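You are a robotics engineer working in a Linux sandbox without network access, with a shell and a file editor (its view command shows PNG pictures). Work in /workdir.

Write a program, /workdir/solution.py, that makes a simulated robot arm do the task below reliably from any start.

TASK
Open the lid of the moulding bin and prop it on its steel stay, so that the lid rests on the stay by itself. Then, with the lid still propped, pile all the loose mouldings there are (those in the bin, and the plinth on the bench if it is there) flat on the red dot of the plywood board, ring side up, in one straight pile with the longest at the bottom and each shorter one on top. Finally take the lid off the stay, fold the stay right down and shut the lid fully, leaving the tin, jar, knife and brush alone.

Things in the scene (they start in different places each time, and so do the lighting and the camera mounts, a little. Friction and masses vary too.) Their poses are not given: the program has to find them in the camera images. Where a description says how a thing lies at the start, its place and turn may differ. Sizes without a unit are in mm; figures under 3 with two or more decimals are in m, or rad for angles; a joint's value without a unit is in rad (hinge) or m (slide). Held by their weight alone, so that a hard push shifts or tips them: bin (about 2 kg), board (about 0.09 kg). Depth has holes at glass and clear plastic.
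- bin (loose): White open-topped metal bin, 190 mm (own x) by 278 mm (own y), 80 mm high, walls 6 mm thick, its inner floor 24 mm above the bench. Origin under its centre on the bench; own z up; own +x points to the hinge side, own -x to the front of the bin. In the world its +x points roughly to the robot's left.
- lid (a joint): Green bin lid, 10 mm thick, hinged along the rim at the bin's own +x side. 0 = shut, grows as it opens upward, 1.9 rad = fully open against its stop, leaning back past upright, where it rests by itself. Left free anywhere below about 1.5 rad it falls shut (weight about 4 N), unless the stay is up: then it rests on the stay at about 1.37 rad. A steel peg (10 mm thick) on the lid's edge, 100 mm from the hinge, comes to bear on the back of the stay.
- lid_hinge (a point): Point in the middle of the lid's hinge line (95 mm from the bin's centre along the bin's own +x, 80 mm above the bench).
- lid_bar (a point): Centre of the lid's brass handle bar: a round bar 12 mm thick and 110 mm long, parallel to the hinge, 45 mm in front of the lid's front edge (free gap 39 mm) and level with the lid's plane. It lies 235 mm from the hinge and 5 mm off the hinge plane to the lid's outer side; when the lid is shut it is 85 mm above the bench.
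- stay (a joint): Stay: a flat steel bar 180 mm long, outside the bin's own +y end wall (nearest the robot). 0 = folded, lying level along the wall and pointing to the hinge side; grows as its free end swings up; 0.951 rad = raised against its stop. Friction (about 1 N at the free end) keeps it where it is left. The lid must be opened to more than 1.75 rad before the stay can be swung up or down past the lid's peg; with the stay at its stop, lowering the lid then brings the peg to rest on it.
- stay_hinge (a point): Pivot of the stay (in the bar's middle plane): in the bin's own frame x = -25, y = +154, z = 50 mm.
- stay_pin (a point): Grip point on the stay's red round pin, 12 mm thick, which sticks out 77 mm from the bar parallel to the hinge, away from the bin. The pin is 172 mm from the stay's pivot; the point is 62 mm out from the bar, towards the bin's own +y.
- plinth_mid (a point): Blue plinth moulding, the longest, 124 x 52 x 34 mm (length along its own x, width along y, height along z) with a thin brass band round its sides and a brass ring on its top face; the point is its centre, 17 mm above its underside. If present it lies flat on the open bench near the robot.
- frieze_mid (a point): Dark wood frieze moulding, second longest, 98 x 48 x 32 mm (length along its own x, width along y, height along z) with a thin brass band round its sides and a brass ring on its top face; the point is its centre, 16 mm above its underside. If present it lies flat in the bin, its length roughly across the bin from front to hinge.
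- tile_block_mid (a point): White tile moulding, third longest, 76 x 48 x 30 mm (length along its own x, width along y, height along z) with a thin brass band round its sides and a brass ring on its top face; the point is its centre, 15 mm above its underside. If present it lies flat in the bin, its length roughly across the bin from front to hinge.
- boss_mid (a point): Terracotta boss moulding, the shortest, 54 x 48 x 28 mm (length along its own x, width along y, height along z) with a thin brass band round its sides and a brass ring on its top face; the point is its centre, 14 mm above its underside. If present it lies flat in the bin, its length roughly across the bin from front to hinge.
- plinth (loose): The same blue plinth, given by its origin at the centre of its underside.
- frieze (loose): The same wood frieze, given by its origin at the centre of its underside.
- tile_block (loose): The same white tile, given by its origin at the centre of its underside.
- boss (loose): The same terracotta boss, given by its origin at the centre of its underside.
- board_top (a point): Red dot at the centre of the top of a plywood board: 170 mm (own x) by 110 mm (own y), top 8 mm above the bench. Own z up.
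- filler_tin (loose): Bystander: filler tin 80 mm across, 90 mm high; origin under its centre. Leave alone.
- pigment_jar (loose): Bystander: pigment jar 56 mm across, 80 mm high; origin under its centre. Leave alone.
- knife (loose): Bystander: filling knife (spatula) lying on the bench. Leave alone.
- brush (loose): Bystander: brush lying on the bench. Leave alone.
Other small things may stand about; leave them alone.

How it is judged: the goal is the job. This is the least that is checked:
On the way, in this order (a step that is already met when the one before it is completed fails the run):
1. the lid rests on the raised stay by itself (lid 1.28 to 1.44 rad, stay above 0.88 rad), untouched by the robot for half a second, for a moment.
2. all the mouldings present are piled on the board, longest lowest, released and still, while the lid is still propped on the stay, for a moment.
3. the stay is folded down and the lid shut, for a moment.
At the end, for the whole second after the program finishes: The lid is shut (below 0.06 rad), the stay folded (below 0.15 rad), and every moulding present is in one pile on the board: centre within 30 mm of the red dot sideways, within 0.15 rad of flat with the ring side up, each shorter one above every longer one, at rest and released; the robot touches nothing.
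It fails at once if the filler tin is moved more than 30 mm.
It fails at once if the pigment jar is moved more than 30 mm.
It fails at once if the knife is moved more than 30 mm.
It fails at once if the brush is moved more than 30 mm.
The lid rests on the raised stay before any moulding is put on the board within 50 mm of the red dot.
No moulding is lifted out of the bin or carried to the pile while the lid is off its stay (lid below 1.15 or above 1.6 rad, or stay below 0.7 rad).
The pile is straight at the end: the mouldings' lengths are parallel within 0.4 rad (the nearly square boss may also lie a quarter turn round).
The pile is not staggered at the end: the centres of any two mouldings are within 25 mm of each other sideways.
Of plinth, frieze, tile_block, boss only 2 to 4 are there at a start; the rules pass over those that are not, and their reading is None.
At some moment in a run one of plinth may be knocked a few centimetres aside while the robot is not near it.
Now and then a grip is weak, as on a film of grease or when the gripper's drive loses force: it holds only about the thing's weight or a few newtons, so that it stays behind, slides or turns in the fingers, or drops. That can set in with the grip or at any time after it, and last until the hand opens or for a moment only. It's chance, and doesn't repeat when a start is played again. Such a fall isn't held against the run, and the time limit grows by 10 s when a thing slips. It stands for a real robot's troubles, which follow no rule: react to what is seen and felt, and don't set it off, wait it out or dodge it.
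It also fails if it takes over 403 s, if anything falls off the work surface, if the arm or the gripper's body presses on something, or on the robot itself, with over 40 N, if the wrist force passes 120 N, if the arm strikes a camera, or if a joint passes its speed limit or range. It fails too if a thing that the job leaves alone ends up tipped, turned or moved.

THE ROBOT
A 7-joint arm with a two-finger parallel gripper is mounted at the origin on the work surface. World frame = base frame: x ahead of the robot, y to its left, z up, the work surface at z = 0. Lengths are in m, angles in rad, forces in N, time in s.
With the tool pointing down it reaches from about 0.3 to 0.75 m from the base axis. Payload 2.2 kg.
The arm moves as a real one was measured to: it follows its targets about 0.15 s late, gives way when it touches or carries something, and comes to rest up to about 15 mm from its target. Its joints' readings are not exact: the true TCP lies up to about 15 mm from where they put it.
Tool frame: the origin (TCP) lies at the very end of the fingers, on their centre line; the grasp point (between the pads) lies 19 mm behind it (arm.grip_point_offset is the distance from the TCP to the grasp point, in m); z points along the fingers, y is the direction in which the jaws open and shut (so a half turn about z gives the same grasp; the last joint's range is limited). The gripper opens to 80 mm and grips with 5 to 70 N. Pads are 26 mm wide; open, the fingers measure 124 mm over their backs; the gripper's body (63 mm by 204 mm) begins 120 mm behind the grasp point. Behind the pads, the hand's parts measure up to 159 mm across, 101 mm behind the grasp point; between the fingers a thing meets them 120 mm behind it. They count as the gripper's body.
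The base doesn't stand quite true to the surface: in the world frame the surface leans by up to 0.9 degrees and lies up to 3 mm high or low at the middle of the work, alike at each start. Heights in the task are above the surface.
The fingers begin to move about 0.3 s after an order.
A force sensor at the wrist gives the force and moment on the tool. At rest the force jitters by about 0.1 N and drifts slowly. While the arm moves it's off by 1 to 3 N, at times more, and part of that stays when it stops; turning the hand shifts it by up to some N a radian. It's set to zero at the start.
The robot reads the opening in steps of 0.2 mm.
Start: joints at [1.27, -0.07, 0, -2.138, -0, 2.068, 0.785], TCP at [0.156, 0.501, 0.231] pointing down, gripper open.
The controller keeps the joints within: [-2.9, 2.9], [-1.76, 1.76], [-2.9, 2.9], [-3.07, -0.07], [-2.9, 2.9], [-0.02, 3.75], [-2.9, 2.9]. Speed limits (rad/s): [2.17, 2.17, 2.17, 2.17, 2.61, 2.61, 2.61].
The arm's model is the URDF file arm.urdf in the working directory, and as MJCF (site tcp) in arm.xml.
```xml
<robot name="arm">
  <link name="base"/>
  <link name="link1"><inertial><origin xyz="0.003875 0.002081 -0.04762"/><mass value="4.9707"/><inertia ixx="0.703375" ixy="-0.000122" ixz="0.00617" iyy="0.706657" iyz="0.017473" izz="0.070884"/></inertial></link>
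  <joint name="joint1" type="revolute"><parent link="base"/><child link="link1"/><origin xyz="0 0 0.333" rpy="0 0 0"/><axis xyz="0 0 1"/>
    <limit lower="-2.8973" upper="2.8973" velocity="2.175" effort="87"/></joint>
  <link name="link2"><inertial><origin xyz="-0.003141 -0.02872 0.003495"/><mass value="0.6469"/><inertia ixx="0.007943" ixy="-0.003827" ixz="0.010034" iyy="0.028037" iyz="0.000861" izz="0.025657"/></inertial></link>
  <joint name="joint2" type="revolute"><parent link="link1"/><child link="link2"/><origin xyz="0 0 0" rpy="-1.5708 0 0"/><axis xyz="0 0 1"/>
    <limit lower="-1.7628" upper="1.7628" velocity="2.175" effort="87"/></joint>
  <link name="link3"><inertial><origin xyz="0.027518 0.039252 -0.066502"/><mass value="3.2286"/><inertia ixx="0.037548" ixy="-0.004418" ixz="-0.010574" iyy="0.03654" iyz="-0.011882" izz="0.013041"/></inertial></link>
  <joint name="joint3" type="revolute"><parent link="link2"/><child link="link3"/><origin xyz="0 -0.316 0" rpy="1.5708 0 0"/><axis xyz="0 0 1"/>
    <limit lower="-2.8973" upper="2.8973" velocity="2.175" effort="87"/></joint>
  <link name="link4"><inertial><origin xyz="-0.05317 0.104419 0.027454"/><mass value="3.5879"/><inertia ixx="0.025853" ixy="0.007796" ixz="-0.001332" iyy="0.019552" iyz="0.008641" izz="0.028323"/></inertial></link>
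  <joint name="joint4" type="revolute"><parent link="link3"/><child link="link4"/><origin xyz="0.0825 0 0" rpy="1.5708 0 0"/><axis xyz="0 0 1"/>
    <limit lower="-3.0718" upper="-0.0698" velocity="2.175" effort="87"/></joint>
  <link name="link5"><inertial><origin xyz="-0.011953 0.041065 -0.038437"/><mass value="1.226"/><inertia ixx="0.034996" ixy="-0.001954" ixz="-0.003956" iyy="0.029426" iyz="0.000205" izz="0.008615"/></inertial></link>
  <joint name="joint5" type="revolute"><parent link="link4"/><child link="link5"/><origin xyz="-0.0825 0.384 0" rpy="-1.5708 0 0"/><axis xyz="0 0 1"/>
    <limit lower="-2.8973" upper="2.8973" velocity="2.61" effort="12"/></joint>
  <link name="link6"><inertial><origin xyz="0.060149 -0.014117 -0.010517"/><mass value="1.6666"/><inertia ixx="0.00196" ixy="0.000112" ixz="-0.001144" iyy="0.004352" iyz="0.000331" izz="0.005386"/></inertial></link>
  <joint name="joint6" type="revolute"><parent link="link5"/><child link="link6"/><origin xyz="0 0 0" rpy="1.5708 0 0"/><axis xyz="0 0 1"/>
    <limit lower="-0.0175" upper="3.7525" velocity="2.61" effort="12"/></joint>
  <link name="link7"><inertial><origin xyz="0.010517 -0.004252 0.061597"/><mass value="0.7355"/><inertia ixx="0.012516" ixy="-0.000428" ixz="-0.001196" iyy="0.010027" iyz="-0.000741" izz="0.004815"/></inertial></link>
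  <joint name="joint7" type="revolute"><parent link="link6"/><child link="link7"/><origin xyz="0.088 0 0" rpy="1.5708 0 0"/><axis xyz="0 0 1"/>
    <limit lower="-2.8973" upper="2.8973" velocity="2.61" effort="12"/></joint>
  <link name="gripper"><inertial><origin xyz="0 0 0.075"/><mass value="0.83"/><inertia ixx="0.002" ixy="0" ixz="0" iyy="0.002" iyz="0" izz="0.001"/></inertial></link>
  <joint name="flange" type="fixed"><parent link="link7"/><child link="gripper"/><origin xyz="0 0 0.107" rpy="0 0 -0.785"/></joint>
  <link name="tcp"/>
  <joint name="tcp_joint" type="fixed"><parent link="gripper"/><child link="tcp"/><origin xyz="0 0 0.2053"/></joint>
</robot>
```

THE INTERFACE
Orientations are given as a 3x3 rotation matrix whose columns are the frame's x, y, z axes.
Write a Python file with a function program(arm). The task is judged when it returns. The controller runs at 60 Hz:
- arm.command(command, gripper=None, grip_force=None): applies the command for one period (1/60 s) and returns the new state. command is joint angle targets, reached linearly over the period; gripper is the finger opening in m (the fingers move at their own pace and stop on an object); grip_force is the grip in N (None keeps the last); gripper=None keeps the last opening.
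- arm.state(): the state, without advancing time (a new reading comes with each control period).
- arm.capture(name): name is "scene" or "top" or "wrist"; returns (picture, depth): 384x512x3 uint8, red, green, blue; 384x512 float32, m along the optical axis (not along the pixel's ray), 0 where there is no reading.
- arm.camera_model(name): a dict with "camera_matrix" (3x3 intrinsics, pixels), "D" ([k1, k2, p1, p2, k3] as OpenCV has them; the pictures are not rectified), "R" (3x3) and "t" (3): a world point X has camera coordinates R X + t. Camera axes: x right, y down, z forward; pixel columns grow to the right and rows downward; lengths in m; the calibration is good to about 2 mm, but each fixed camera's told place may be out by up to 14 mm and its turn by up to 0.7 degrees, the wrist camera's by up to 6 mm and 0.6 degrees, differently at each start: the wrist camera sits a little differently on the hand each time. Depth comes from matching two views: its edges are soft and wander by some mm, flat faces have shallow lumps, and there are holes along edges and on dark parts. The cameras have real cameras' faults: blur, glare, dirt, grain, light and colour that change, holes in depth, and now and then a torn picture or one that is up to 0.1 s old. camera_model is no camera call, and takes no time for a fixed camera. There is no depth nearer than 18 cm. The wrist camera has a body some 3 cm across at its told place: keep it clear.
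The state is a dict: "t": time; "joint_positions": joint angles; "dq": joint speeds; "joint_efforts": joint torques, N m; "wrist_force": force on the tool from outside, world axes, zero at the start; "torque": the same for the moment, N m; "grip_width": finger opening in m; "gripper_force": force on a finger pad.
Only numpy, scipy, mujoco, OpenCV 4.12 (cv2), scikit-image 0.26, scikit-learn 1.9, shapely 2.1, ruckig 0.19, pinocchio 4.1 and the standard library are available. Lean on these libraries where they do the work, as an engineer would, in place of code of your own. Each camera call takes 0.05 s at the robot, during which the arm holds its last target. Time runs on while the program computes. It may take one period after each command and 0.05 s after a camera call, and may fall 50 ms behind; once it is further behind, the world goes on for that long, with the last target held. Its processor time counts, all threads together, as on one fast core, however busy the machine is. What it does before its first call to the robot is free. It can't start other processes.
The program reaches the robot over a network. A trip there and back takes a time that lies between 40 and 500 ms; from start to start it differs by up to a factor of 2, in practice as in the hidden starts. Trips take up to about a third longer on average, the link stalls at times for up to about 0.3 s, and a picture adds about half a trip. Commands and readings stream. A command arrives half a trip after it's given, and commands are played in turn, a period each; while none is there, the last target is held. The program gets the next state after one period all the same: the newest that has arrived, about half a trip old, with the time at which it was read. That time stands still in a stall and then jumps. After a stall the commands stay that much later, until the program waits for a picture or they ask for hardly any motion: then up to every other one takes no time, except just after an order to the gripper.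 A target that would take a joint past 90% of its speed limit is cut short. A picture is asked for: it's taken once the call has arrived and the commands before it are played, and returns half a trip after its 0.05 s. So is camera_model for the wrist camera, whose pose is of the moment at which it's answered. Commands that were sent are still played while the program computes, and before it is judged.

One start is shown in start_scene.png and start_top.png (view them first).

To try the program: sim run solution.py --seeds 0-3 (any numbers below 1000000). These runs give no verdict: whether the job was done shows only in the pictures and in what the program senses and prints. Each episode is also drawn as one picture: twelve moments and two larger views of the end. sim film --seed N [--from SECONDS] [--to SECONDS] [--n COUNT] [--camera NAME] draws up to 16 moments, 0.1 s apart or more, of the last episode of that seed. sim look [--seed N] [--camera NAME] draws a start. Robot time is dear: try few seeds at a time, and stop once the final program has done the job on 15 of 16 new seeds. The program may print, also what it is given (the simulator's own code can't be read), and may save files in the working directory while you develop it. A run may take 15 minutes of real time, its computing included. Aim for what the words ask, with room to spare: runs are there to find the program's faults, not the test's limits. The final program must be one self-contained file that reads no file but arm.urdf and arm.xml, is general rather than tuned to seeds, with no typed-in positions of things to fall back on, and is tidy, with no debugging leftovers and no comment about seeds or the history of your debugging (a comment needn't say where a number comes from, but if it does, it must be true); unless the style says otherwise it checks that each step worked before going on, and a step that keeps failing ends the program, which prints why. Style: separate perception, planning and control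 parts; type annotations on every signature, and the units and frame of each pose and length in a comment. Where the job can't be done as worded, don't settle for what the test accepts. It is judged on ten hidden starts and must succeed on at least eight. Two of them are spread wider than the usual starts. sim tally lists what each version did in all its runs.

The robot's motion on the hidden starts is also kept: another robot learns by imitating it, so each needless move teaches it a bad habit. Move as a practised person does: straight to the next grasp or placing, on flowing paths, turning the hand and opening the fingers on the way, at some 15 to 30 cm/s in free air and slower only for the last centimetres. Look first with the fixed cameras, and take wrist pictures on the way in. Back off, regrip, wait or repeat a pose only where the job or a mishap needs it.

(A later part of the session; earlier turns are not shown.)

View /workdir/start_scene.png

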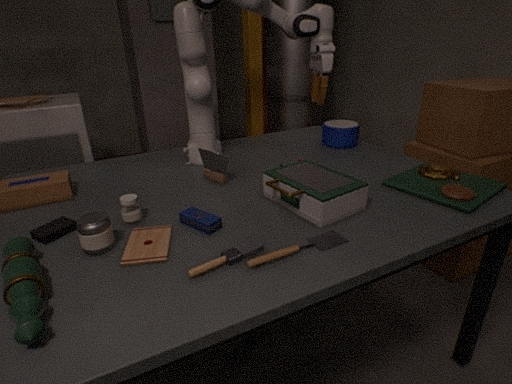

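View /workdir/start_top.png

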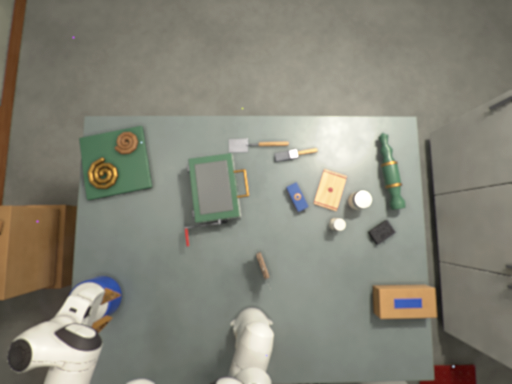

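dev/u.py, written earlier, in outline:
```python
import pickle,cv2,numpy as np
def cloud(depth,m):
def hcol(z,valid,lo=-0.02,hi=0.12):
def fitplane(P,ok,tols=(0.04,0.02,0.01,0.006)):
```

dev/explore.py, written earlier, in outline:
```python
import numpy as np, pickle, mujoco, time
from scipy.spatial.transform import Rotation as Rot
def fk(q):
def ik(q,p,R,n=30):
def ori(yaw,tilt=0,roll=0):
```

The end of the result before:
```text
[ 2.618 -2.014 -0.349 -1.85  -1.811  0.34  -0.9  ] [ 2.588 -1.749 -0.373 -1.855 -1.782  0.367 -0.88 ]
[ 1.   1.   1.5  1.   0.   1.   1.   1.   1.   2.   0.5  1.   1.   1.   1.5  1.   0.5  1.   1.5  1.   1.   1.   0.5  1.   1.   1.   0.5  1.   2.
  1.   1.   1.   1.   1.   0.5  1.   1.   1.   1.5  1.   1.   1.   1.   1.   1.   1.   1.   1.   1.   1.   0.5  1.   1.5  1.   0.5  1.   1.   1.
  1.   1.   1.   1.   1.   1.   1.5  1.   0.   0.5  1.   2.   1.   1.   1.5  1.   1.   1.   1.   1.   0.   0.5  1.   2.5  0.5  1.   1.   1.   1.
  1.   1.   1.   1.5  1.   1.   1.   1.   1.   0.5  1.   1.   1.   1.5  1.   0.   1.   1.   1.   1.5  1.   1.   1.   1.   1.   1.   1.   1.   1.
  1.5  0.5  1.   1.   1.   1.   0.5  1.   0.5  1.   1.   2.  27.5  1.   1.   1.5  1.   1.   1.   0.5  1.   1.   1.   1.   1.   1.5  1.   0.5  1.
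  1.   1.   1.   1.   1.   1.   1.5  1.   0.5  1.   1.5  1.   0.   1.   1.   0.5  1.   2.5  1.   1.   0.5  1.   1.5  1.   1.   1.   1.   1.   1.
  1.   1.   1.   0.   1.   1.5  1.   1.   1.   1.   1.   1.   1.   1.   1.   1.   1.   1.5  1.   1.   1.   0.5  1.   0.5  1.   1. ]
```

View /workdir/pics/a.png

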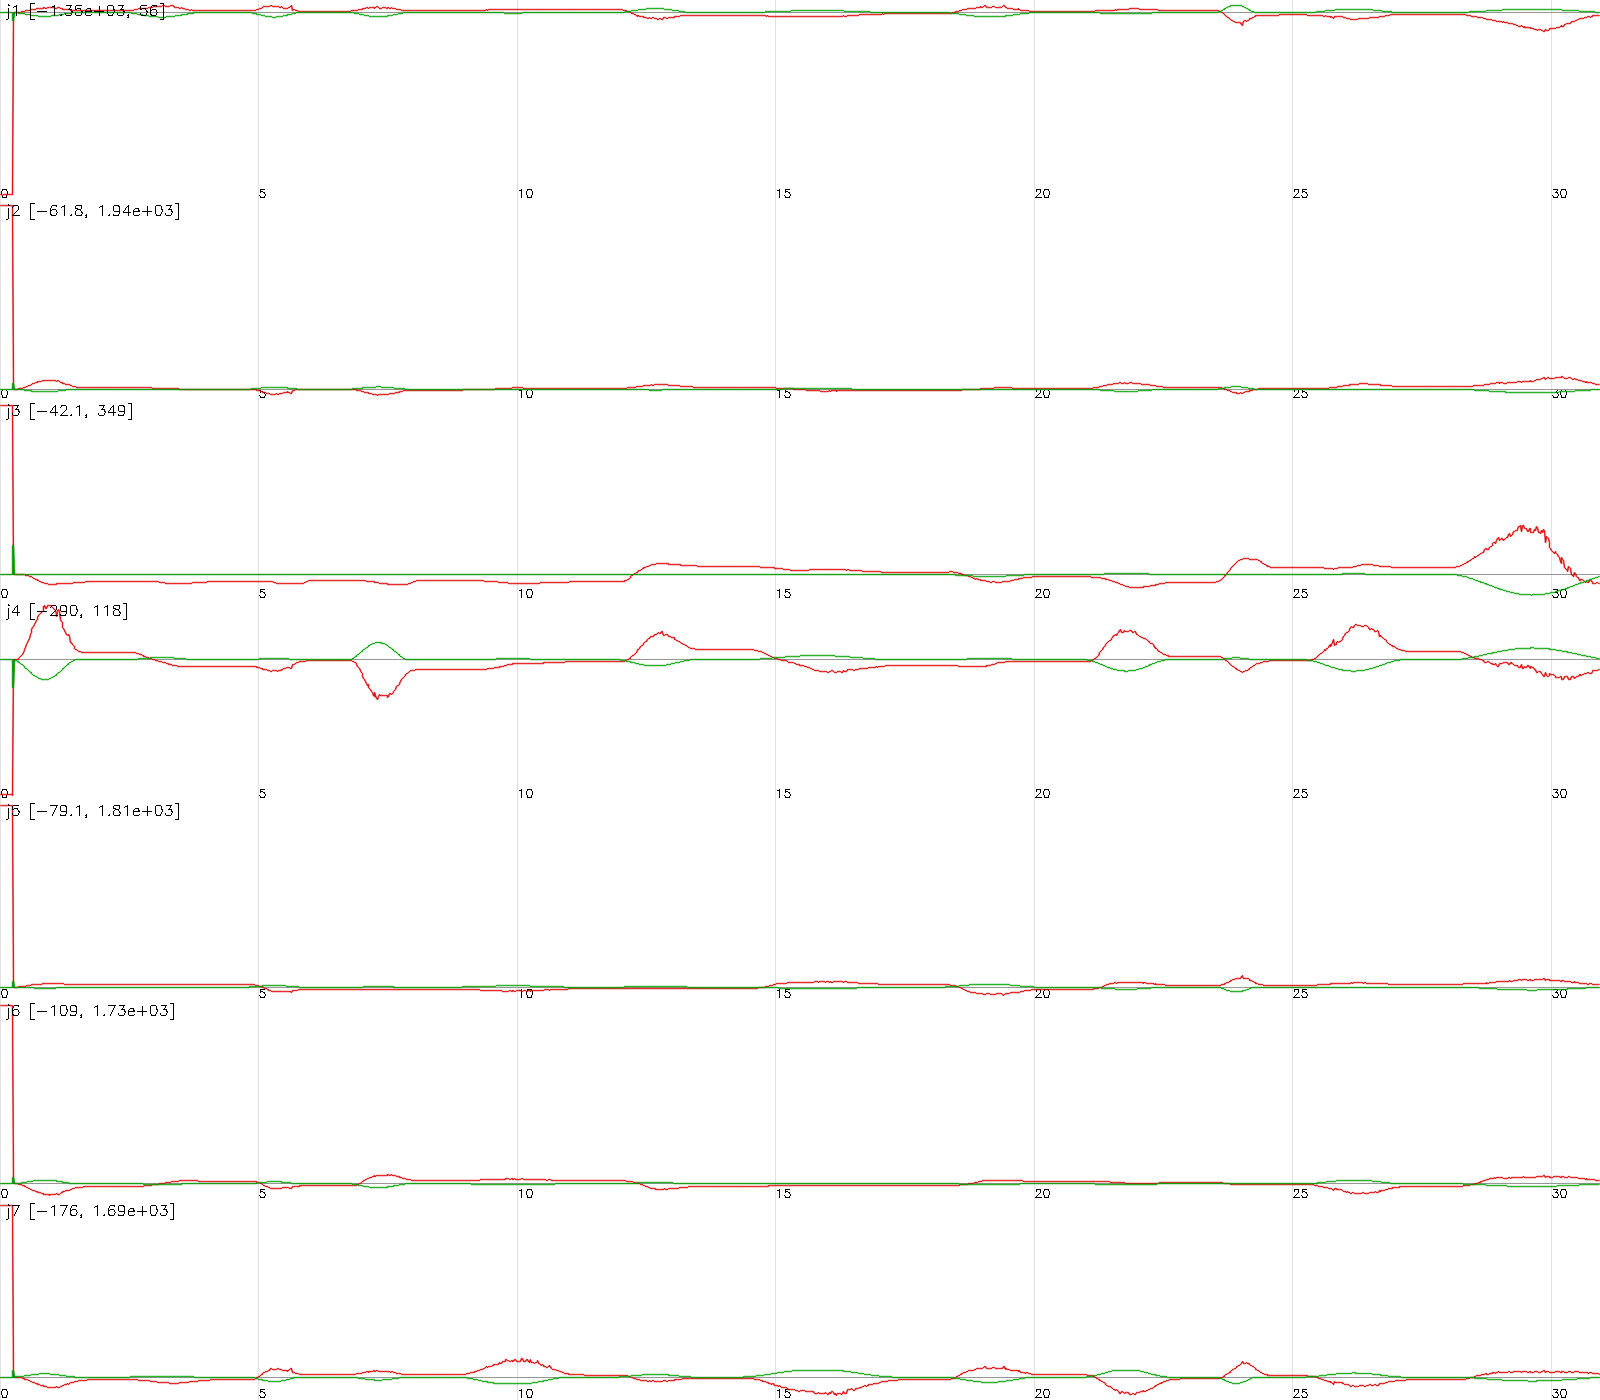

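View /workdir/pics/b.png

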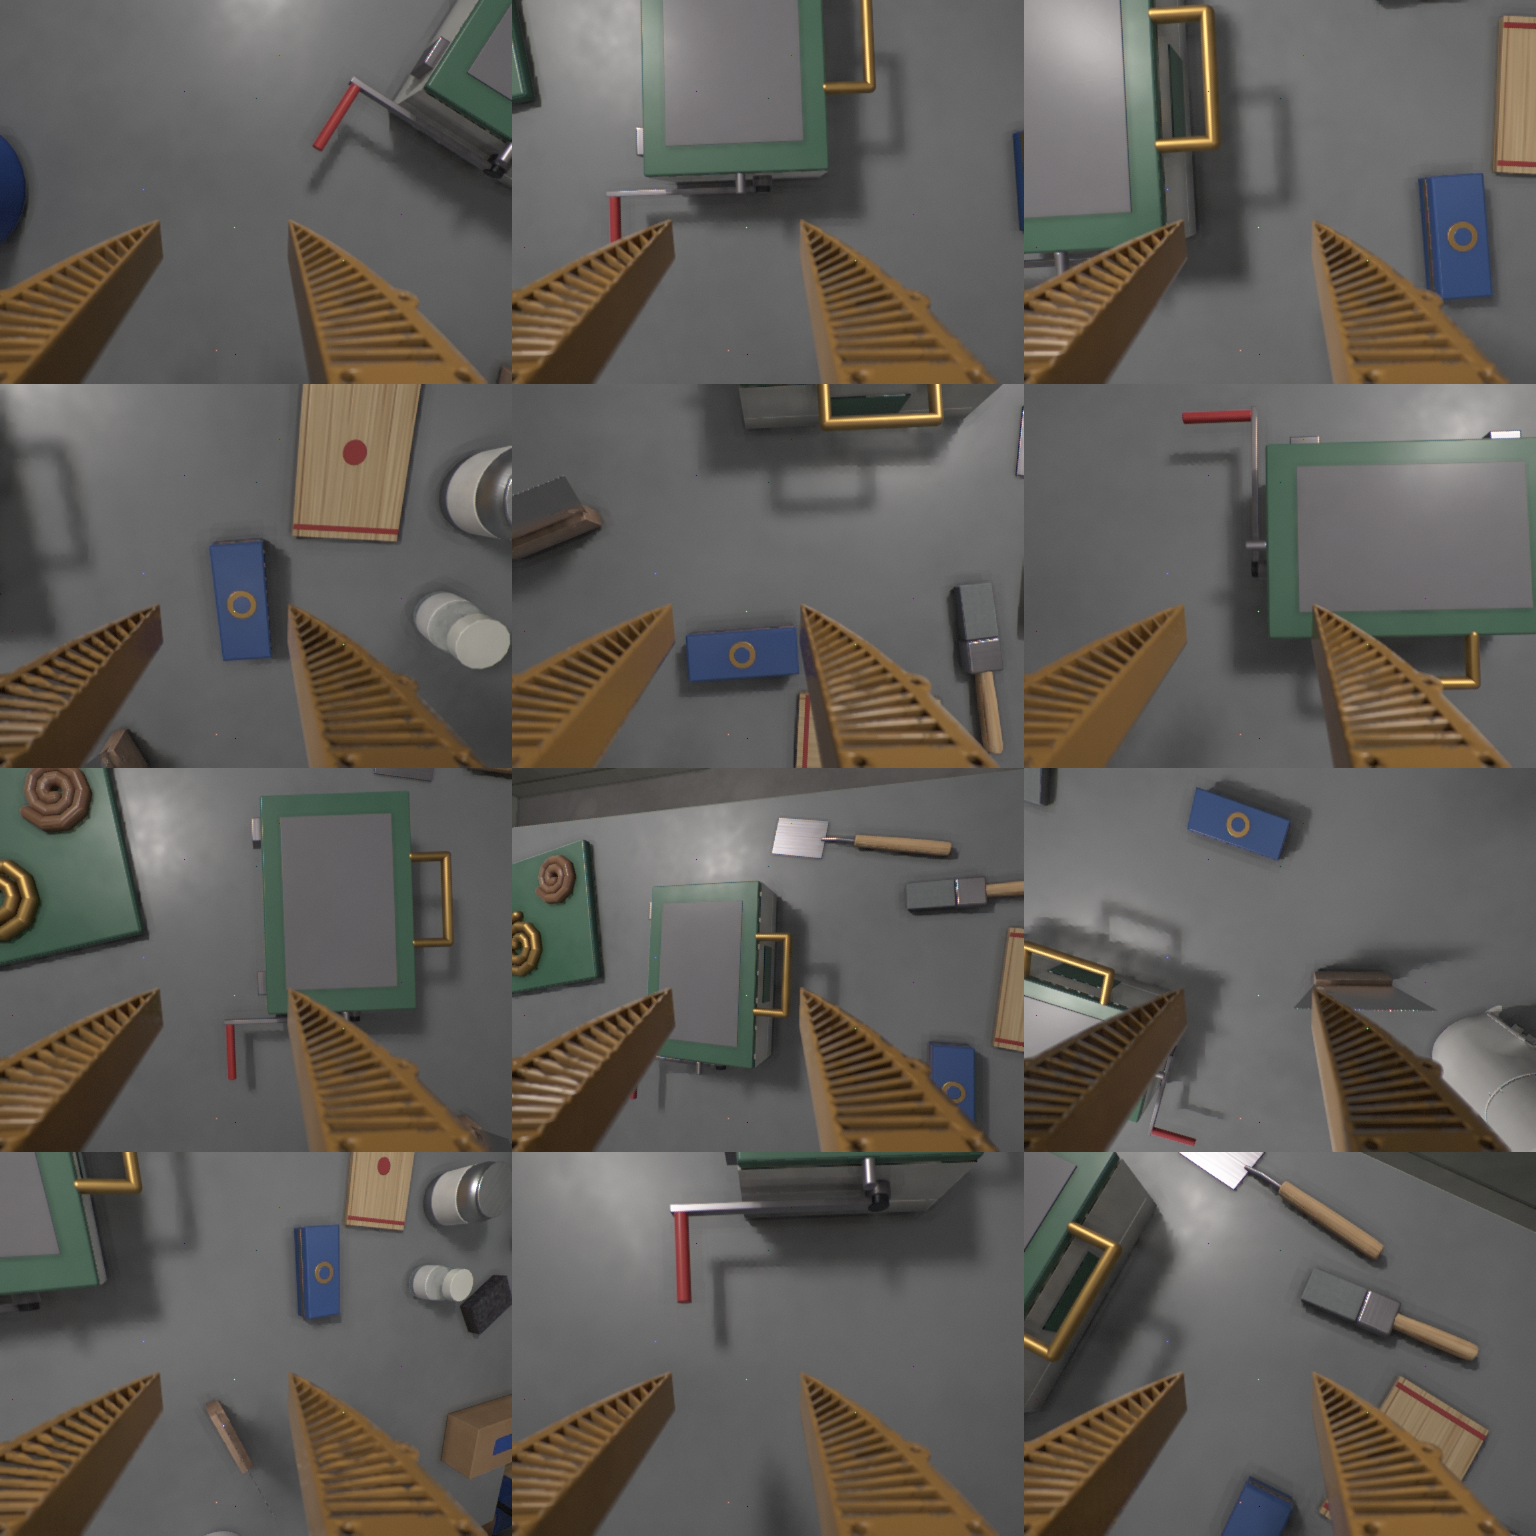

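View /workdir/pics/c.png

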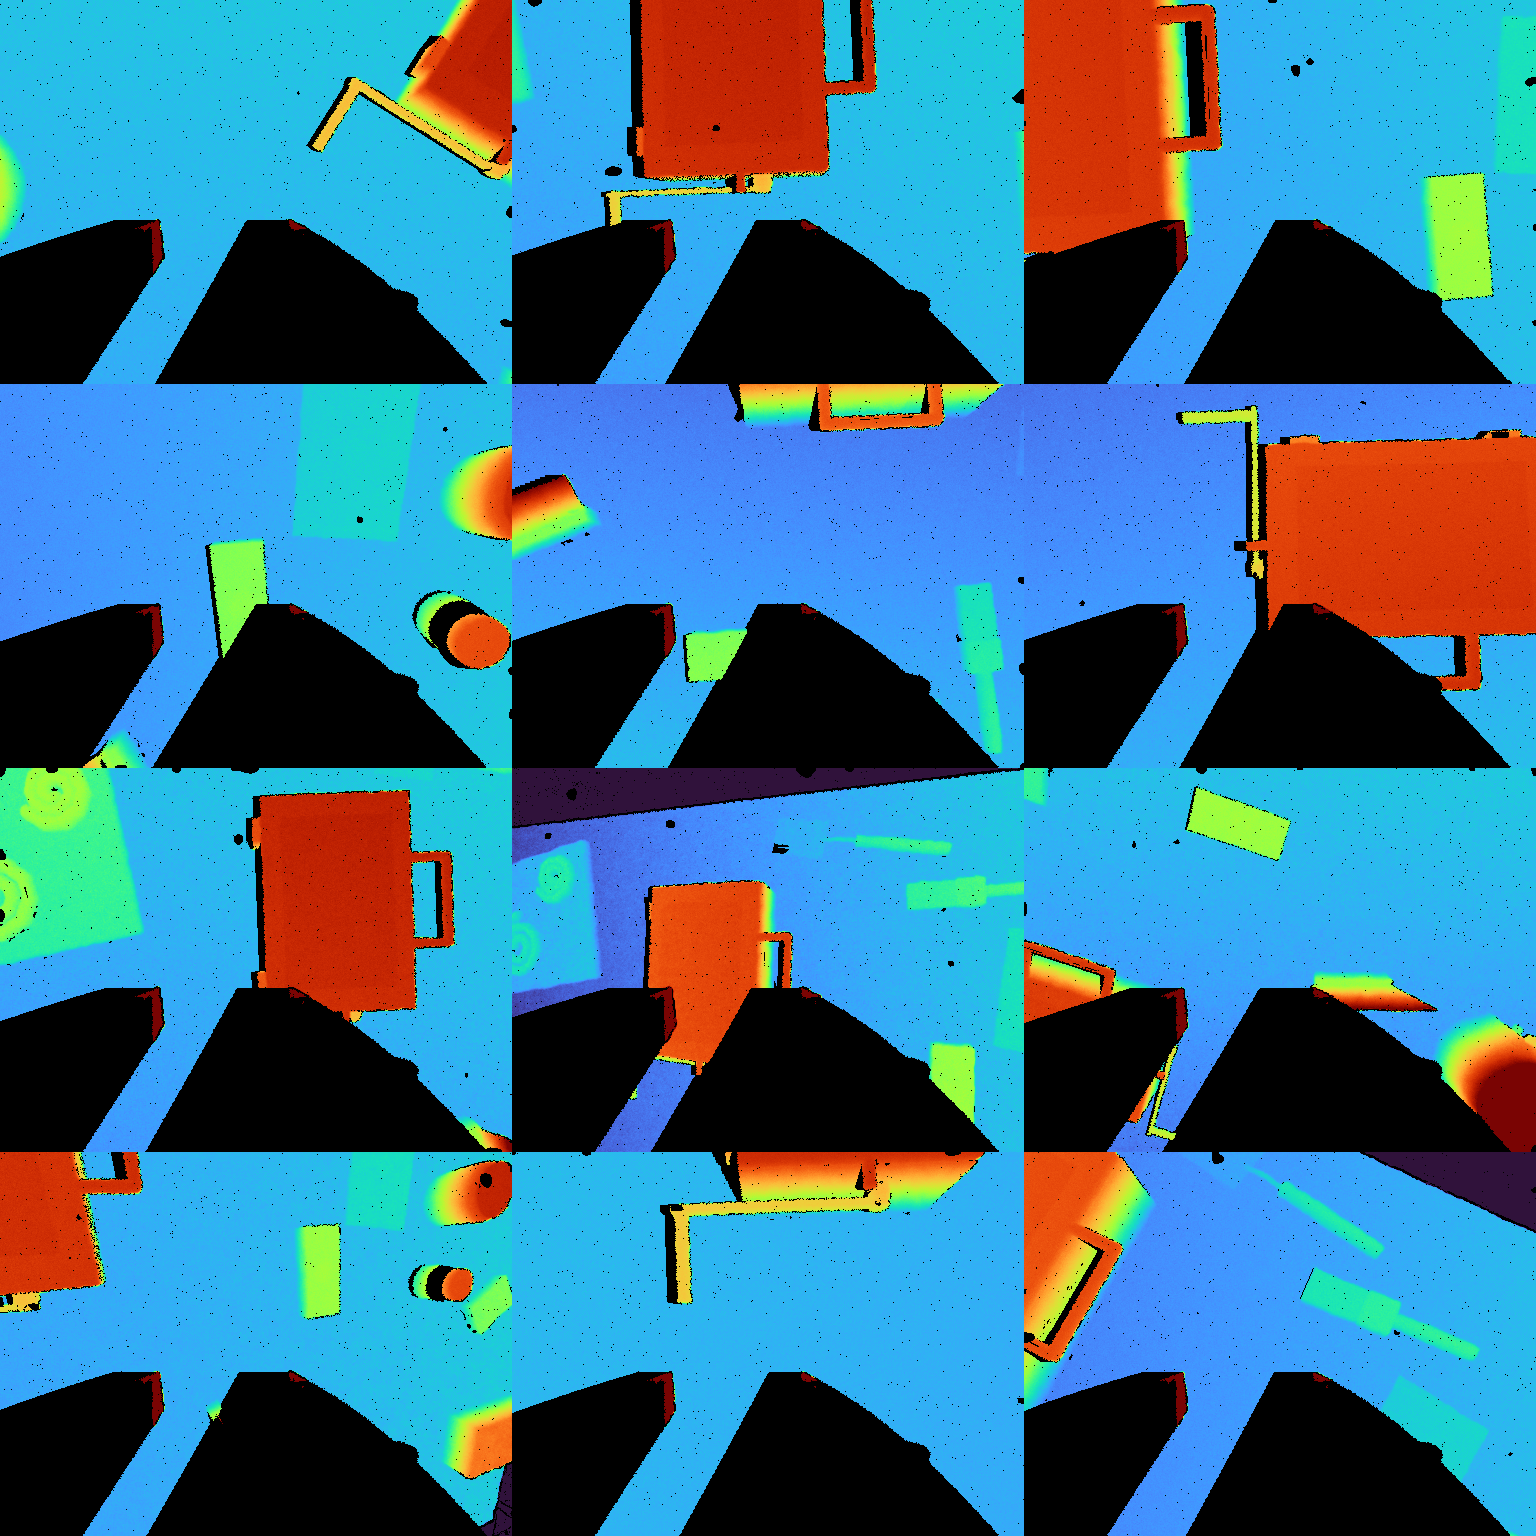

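```bash
cd /workdir; cat > dev/dyn.py <<'E'
import sys; sys.path.insert(0,'dev')
from u import *
import mujoco
from scipy.signal import savgol_filter
np.set_printoptions(precision=3,suppress=True,linewidth=170)
log,shots,top,sc=pickle.load(open('data/ex3.pkl','rb'))
M=mujoco.MjModel.from_xml_path('arm.xml');D=mujoco.MjData(M)
C=np.array([l[0] for l in log]);Q=np.array([l[1]['joint_positions'] for l in log]);T=np.array([l[1]['t'] for l in log])
V=np.array([l[1]['dq'] for l in log]);E=np.array([l[1]['joint_efforts'] for l in log])
N=len(C)-500
G=[];Js=[];Ms=[]
for q,v in zip(Q,V):
    D.qpos[:]=q;D.qvel[:]=v;mujoco.mj_forward(M,D);G.append(D.qfrc_bias.copy());J=np.zeros((6,7));mujoco.mj_jacBody(M,D,J[:3],J[3:],8);Js.append(J)
    m=np.zeros((7,7));
    for k in range(7): mujoco.mj_mulM(M,D,m[k],np.eye(7)[k])
    Ms.append(m)
G=np.array(G);Js=np.array(Js);Ms=np.array(Ms)
Vs=savgol_filter(V,11,2,axis=0);Ac=savgol_filter(V,15,2,deriv=1,delta=1/60,axis=0)
i=np.arange(N)/60
Kq=np.array([40,30,50,25,35,25,10.]);Kd=np.array([4,6,5,5,3,2,1.])
ims=[]
for kx in (400,750):
  for lag in range(6,14):
    e=np.roll(C,lag,0)-Q
    tau=Kq*e-Kd*Vs+np.einsum('nij,ni->nj',Js,np.r_[[kx]*3,[15]*3]*np.einsum('nij,nj->ni',Js,e)-np.r_[[37]*3,[2]*3]*np.einsum('nij,nj->ni',Js,Vs))-np.einsum('nij,nj->ni',Ms,Ac)
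    r=[]
    for j in range(7):
        k=(abs(Vs[:,j])>0.03);k[:30]=0;k[N:]=0
        if k.sum()<10: r.append(0);continue
        A=np.c_[np.sign(Vs[k,j]),Vs[k,j],np.ones(k.sum())];c=np.linalg.lstsq(A,tau[k,j],rcond=None)[0];r.append(np.std(A@c-tau[k,j]))
    print(kx,lag,np.array(r))
    if lag==9 and kx==750: ims=[plot([(i[20:],tau[20:N,j]),(i[20:],Vs[20:N,j].clip(-.1,.1)*5),(i[20:],(E-G)[20:N,j])],(1600,200),'j%d'%(j+1)) for j in range(7)]
cv2.imwrite('pics/a.png',np.vstack(ims))
E
python3 dev/dyn.py
```

View /workdir/pics/a.png

```text
400 6 [2.544 0.963 2.292 1.019 0.887 0.651 1.087]
400 7 [2.074 0.802 1.886 0.87  0.763 0.564 0.936]
400 8 [1.635 0.656 1.485 0.727 0.643 0.484 0.788]
400 9 [1.238 0.537 1.099 0.592 0.529 0.416 0.644]
400 10 [0.907 0.468 0.763 0.471 0.423 0.362 0.506]
400 11 [0.697 0.471 0.594 0.37  0.328 0.331 0.374]
400 12 [0.677 0.543 0.738 0.308 0.255 0.325 0.256]
400 13 [0.823 0.659 1.089 0.301 0.217 0.344 0.172]
750 6 [4.936 2.231 6.359 2.012 0.848 1.014 1.087]
750 7 [4.197 1.952 5.645 1.765 0.727 0.895 0.936]
750 8 [3.494 1.67  4.923 1.524 0.609 0.776 0.788]
750 9 [2.833 1.389 4.194 1.291 0.492 0.659 0.644]
750 10 [2.225 1.111 3.457 1.065 0.38  0.542 0.506]
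750 11 [1.683 0.842 2.719 0.851 0.272 0.429 0.374]
750 12 [1.239 0.596 1.997 0.653 0.176 0.321 0.256]
750 13 [0.957 0.418 1.346 0.482 0.114 0.226 0.172]
```

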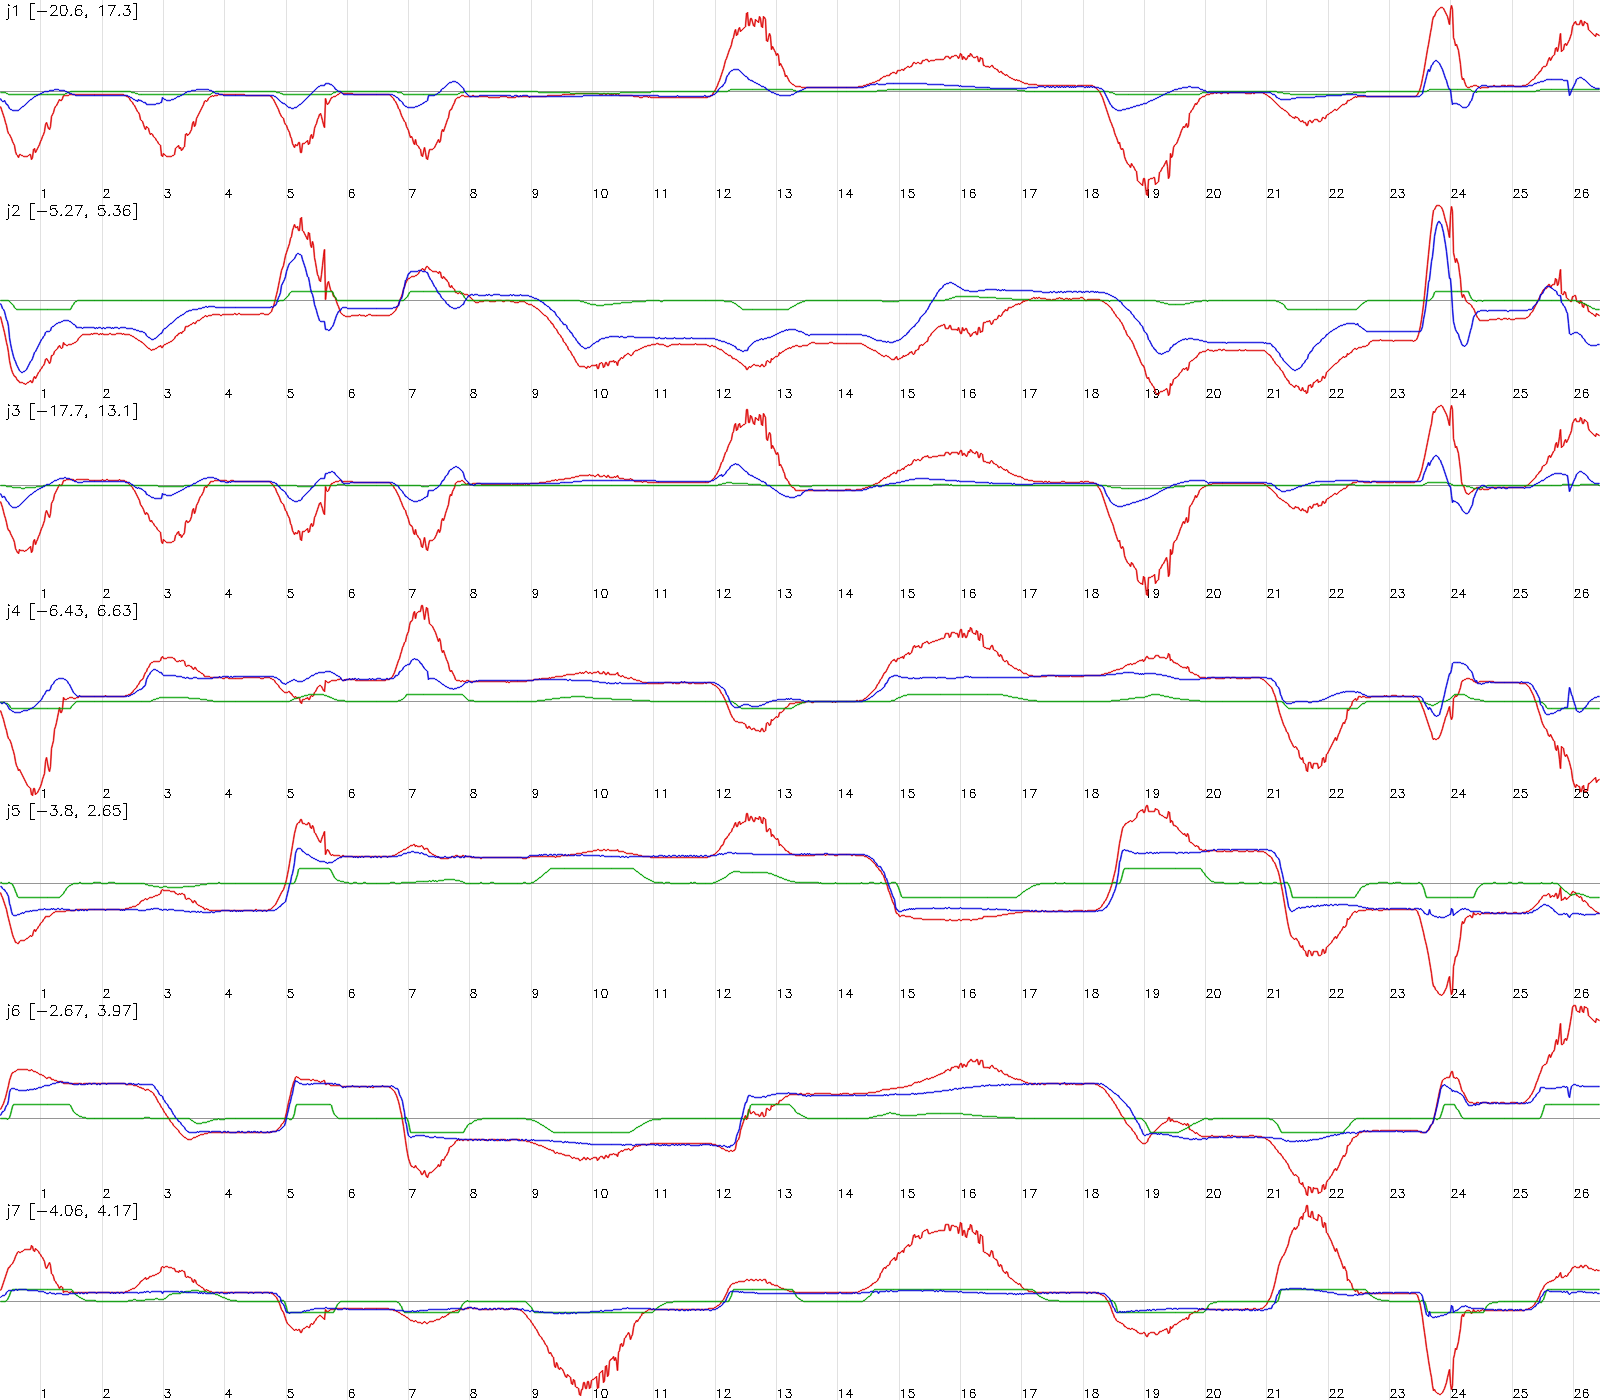

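```bash
cd /workdir; cat >> dev/dyn.py <<'E'
print('friction fit: coulomb, visc, bias, gravity gain, resid')
tau=E-G-np.einsum('nij,nj->ni',Ms,Ac)
for j in range(7):
    k=(abs(Vs[:,j])>0.015);k[:30]=0;k[-200:]=0
    A=np.c_[np.sign(Vs[k,j]),Vs[k,j],np.ones(k.sum()),G[k,j]];c=np.linalg.lstsq(A,tau[k,j],rcond=None)[0];print(j,k.sum(),c,np.std(A@c-tau[k,j]))
    A=A[:,:3];c=np.linalg.lstsq(A,tau[k,j],rcond=None)[0];print('    ',c,np.std(A@c-tau[k,j]))
ims=[]
for lag in range(12,18):
    e=np.roll(C,lag,0)-Q
    t2=Kq*e-Kd*Vs+np.einsum('nij,ni->nj',Js,np.r_[[750]*3,[15]*3]*np.einsum('nij,nj->ni',Js,e)-np.r_[[37]*3,[2]*3]*np.einsum('nij,nj->ni',Js,Vs))
    d=(t2-(E-G))[30:N];print(lag,d.mean(0),d.std(0))
rest=(abs(Vs).max(1)<0.004)&(abs(C-np.roll(C,30,0)).max(1)<1e-6);rest[N:]=0
print(np.c_[(t2-(E-G))[rest][::25],G[rest][::25,[1,3]]])
E
python3 dev/dyn.py | tail -48
cat > dev/cal0.py <<'E'
import sys; sys.path.insert(0,'dev')
from u import *
from explore import fk,M,D
import mujoco
np.set_printoptions(precision=2,suppress=True,linewidth=170)
log,shots,top,sc=pickle.load(open('data/ex3.pkl','rb'))
for (im,dep),m,s in shots:
    P=cloud(dep,m);c,sd=fitplane(P,dep>0,(0.03,0.015,0.008,0.004,0.003))
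    p,R=fk(s['joint_positions'])
    f=im.astype(float)+1
    out=[]
    for name,mask in (('ring',None),):
        blue=(f[...,2]>1.5*f[...,0]);n,lab,st,ce=cv2.connectedComponentsWithStats((~blue).astype(np.uint8))
        for i in range(1,n):
            if 60<st[i,4]<900 and 0.7<st[i,2]/st[i,3]<1.4 and st[i,2]>13:
                r=np.r_[cv2.undistortPoints(ce[i].reshape(1,1,2),m['camera_matrix'],m['D']).ravel(),1]@m['R'];o=-m['R'].T@m['t']
                t=(c[2]+0.034+o[:2]@c[:2]-o[2])/(r[2]-r[:2]@c[:2]);out.append(1000*(o+t*r))
    print(p,np.degrees(c[:2]),'z err',round(1000*(np.r_[p[:2],1]@c-(0.003-0.0105*(p[0]-0.5))),1),round(sd*1000,2),out, s['joint_positions'])
E
python3 dev/cal0.py
```

```text
400 6 [2.544 0.963 2.292 1.019 0.887 0.651 1.087]
400 7 [2.074 0.802 1.886 0.87  0.763 0.564 0.936]
400 8 [1.635 0.656 1.485 0.727 0.643 0.484 0.788]
400 9 [1.238 0.537 1.099 0.592 0.529 0.416 0.644]
400 10 [0.907 0.468 0.763 0.471 0.423 0.362 0.506]
400 11 [0.697 0.471 0.594 0.37  0.328 0.331 0.374]
400 12 [0.677 0.543 0.738 0.308 0.255 0.325 0.256]
400 13 [0.823 0.659 1.089 0.301 0.217 0.344 0.172]
750 6 [4.936 2.231 6.359 2.012 0.848 1.014 1.087]
750 7 [4.197 1.952 5.645 1.765 0.727 0.895 0.936]
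750 8 [3.494 1.67  4.923 1.524 0.609 0.776 0.788]
750 9 [2.833 1.389 4.194 1.291 0.492 0.659 0.644]
750 10 [2.225 1.111 3.457 1.065 0.38  0.542 0.506]
750 11 [1.683 0.842 2.719 0.851 0.272 0.429 0.374]
750 12 [1.239 0.596 1.997 0.653 0.176 0.321 0.256]
750 13 [0.957 0.418 1.346 0.482 0.114 0.226 0.172]
friction fit: coulomb, visc, bias, gravity gain, resid
0 1061 [ 0.95   0.537  0.082 -0.29 ] 0.23171981903166755
     [0.964 0.46  0.075] 0.24435770656017264
1 755 [ 1.352  0.552 -0.789  0.002] 0.18312884484314607
     [ 1.355  0.503 -0.825] 0.18475937198883258
2 578 [ 1.009 -0.009 -0.121  0.017] 0.25249111715881367
     [ 0.993 -0.253 -0.097] 0.2810775697961155
3 995 [0.672 0.698 0.624 0.015] 0.27428143194705507
     [0.67  0.644 0.947] 0.28323063257710795
4 956 [ 0.922  0.125 -0.153  0.271] 0.08786455594538549
     [0.934 0.118 0.01 ] 0.09507969003846846
5 880 [ 0.864 -0.041 -0.672  0.36 ] 0.1491276185115661
     [ 0.837 -0.103  0.215] 0.18508371424351255
6 1173 [ 0.372  0.034 -0.001 -0.824] 0.03524177716407059
     [0.371 0.034 0.004] 0.03647953216640786
12 [-0.226 -0.495 -0.12  -0.146 -0.004  0.017  0.08 ] [2.409 0.45  1.685 0.824 0.271 0.274 0.535]
13 [-0.128 -0.488 -0.043 -0.121 -0.008  0.02   0.061] [1.45  0.282 0.908 0.538 0.175 0.175 0.336]
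14 [-0.029 -0.48   0.036 -0.096 -0.013  0.024  0.042] [0.769 0.259 0.617 0.307 0.113 0.098 0.187]
15 [ 0.072 -0.472  0.115 -0.071 -0.017  0.026  0.023] [1.127 0.407 1.228 0.309 0.14  0.112 0.227]
16 [ 0.175 -0.463  0.197 -0.046 -0.021  0.029  0.004] [2.033 0.612 2.051 0.542 0.226 0.198 0.404]
17 [ 0.279 -0.454  0.279 -0.02  -0.024  0.032 -0.016] [3.03  0.833 2.909 0.83  0.327 0.3   0.608]
[[  0.198  -0.322   0.268  -0.041   0.003  -0.006  -0.005 -14.902  21.839]
 [  0.065  -0.407   0.086  -0.073   0.025  -0.012   0.016 -15.284  22.218]
 [  0.017  -0.418   0.011  -0.072   0.006   0.003   0.024 -21.665  20.601]
 [ -0.203  -0.386  -0.199  -0.029  -0.021   0.014  -0.006 -32.021  21.681]
 [ -0.221  -0.355  -0.235  -0.074  -0.055   0.047   0.04  -31.477  22.043]
 [  0.017  -0.461   0.009  -0.031  -0.025   0.05    0.035 -26.887  22.034]
 [  0.199  -0.4     0.208  -0.05    0.019  -0.024   0.034 -29.62   23.387]
 [ -0.104  -0.415  -0.103  -0.045  -0.062   0.039   0.042 -29.375  23.698]
 [  0.067  -0.456   0.083  -0.024   0.003   0.012  -0.019 -21.349  22.271]]
[0.16 0.5  0.23] [0.48 0.68] z err 8.6 0.88 [] [ 1.27 -0.07  0.   -2.14  0.    2.07  0.79]
[0.3  0.35 0.2 ] [0.61 0.21] z err 9.8 0.84 [] [ 0.92 -0.43 -0.03 -2.68 -0.14  2.51  1.17]
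[0.45 0.15 0.22] [ 0.59 -0.55] z err 9.9 0.88 [] [ 0.4  -0.43 -0.03 -2.64 -0.16  2.5   1.25]
[ 0.51 -0.    0.16] [ 0.32 -0.93] z err 9.2 0.8 [array([ 499.74, -201.08,   49.26])] [ 0.03 -0.19 -0.03 -2.58 -0.03  2.68  0.82]
[ 0.52 -0.2   0.16] [-0.13 -1.25] z err 8.1 0.8 [array([ 492.08, -207.82,   45.08])] [-0.34  0.09 -0.02 -2.14 -0.02  2.25  0.44]
[ 0.5  -0.16  0.19] [-0.16 -1.79] z err 5.8 0.86 [array([ 490.25, -211.61,   44.55])] [-0.41  0.06 -0.02 -2.08  0.28  2.01 -1.34]
[0.5 0.1 0.2] [ 0.49 -1.34] z err 6.1 0.85 [] [ 0.02 -0.07  0.03 -2.26  0.35  2.14 -0.96]
[0.54 0.3  0.3 ] [ 0.77 -0.41] z err 10.3 1.02 [] [ 0.5  -0.03  0.05 -2.   -0.17  2.2   1.42]
[ 0.62 -0.01  0.34] [ 0.32 -1.55] z err 7.5 1.13 [] [-0.1  -0.05 -0.03 -1.93  0.37  2.12  0.46]
[ 0.41 -0.1   0.3 ] [ 0.26 -1.3 ] z err 8.1 1.0 [array([ 496.02, -209.95,   49.1 ])] [-0.24 -0.44 -0.   -2.34  0.02  1.89  1.72]
[0.45 0.   0.25] [ 0.15 -0.56] z err 9.0 0.95 [array([ 502.62, -199.12,   48.73])] [ 0.2  -0.25  0.03 -2.31 -0.39  1.93  1.2 ]
[0.33 0.28 0.12] [0.2  0.27] z err 8.8 0.75 [] [ 0.74 -0.32  0.06 -2.78 -0.48  2.63  1.98]
[ 0.65 -0.15  0.16] [ 0.51 -1.18] z err 7.2 0.85 [] [ 1.59 -1.58 -1.39 -1.96 -1.49  1.79  0.71]
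[0.5  0.   0.41] [0.03 0.14] z err 6.7 1.21 [array([ 492.64, -195.12,   43.31])] [ 2.59 -1.75 -0.37 -1.86 -1.78  0.37 -0.88]
```

```bash
cd /workdir; cat > dev/fing.py <<'E'
import sys; sys.path.insert(0,'dev')
from u import *
from explore import fk
np.set_printoptions(precision=1,suppress=True,linewidth=170)
ims=[];rows=[]
for s in range(18):
    d=pickle.load(open(f'data/s{s}.pkl','rb'))
    im,dep=d['wrist'][0];m=d['wrist_m'];p,R=fk(d['state2']['joint_positions'])
    P=(cloud(dep,m)-p)@R*1000
    near=(dep>0)&(dep<0.23);near[:195]=0
    L=near&(P[...,1]<0);Rr=near&(P[...,1]>0)
    l=P[L];r=P[Rr]
    face=l[l[:,0]<8]
    row=np.r_[np.median(face[:,1]),np.percentile(l[:,0],[1,99]),np.percentile(face[:,2],[90,98]),np.percentile(r[:,1],2),np.percentile(r[:,0],[50,98]),np.percentile(r[:,2],[98])]
    c,_=fitplane(cloud(dep,m),dep>0)
    print(s,len(l),len(r),row,round(1000*c@(0.155,0.5,1),1));rows.append(row)
    if s<6:
        c=np.zeros((300,900,3),np.uint8)
        for k,(a,b,o) in enumerate(((0,2,0),(0,1,-40))):
            for x in l: cv2.circle(c,(int(150+300*k+x[a]*8),int(150+(x[b]-o)*8)),1,(255,255,255))
            cv2.line(c,(300*k,150),(300*k+300,150),(0,0,255));cv2.line(c,(300*k+150,0),(300*k+150,300),(0,0,255))
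        c[:,600:]=cv2.resize(hcol(dep,dep>0,0.18,0.22)[210:270,125:185],(300,300),interpolation=0)
        ims.append(c)
print(np.mean(rows,0),np.std(rows,0))
cv2.imwrite('pics/a.png',np.vstack([np.hstack(ims[i:i+2]) for i in (0,2,4)]))
E
python3 dev/fing.py
```

View /workdir/pics/a.png

```text
0 493 93 [-38.7 -20.6  10.1  -5.5   6.   41.5   8.6  10.    6.5] 13.2
1 556 111 [-44.4 -24.6  10.6  -3.8   9.6  35.8   9.5  10.7  14.4] 12.4
2 600 166 [-39.2 -21.1   9.5  -3.4  10.6  40.9   8.2   9.6  12. ] 12.1
3 445 83 [-39.8 -16.1  13.8  -6.1   8.3  39.9  12.9  13.7   4.3] 15.2
4 667 161 [-40.2 -16.1  14.2   0.8  17.8  39.9  12.8  14.1  22.1] 5.8
5 573 138 [-38.5  -9.1  18.1  -1.5   8.2  41.6  16.2  17.4  17.6] 8.9
6 404 74 [-38.2 -18.5  13.1  -7.   11.4  41.6  12.   12.9   6. ] 17.1
7 528 96 [-41.6 -18.3  12.6  -4.   10.5  38.3  11.8  12.8   8.2] 12.6
8 509 106 [-42.3 -22.9  12.1  -3.6  11.2  38.2  10.5  11.7  10.5] 12.3
9 479 99 [-37.9 -18.3  13.5  -4.2  13.6  42.5  12.1  13.5  24.5] 11.8
10 676 177 [-44.2 -21.1   9.9  -0.7  12.6  36.1   8.8  10.1  19.8] 9.4
11 673 167 [-38.2 -23.4   9.   -1.8  12.2  41.9   7.5   8.7   8.1] 10.2
12 396 75 [-40.6 -13.2  15.8  -6.9  12.7  39.3  14.   15.1  23.8] 16.1
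13 428 78 [-37.2 -21.5  13.4   1.   17.3  43.2  12.3  13.4  13. ] 13.1
14 517 130 [-38.9 -23.4  11.3  -4.5  10.9  41.2   9.7  10.8  12.2] 13.1
15 403 82 [-46.  -17.9  14.   -4.8   9.9  34.4  12.9  13.9   7.9] 15.6
16 435 88 [-41.1 -23.7  10.2  -5.   13.5  39.2   9.1  10.6   3.7] 15.0
17 386 68 [-41.1 -11.8  17.2  -5.5   8.   39.2  15.2  16.6  23.7] 14.9
[-40.4 -19.   12.7  -3.7  11.3  39.7  11.3  12.5  13.2] [2.4 4.3 2.6 2.3 2.9 2.4 2.4 2.4 6.9]
```

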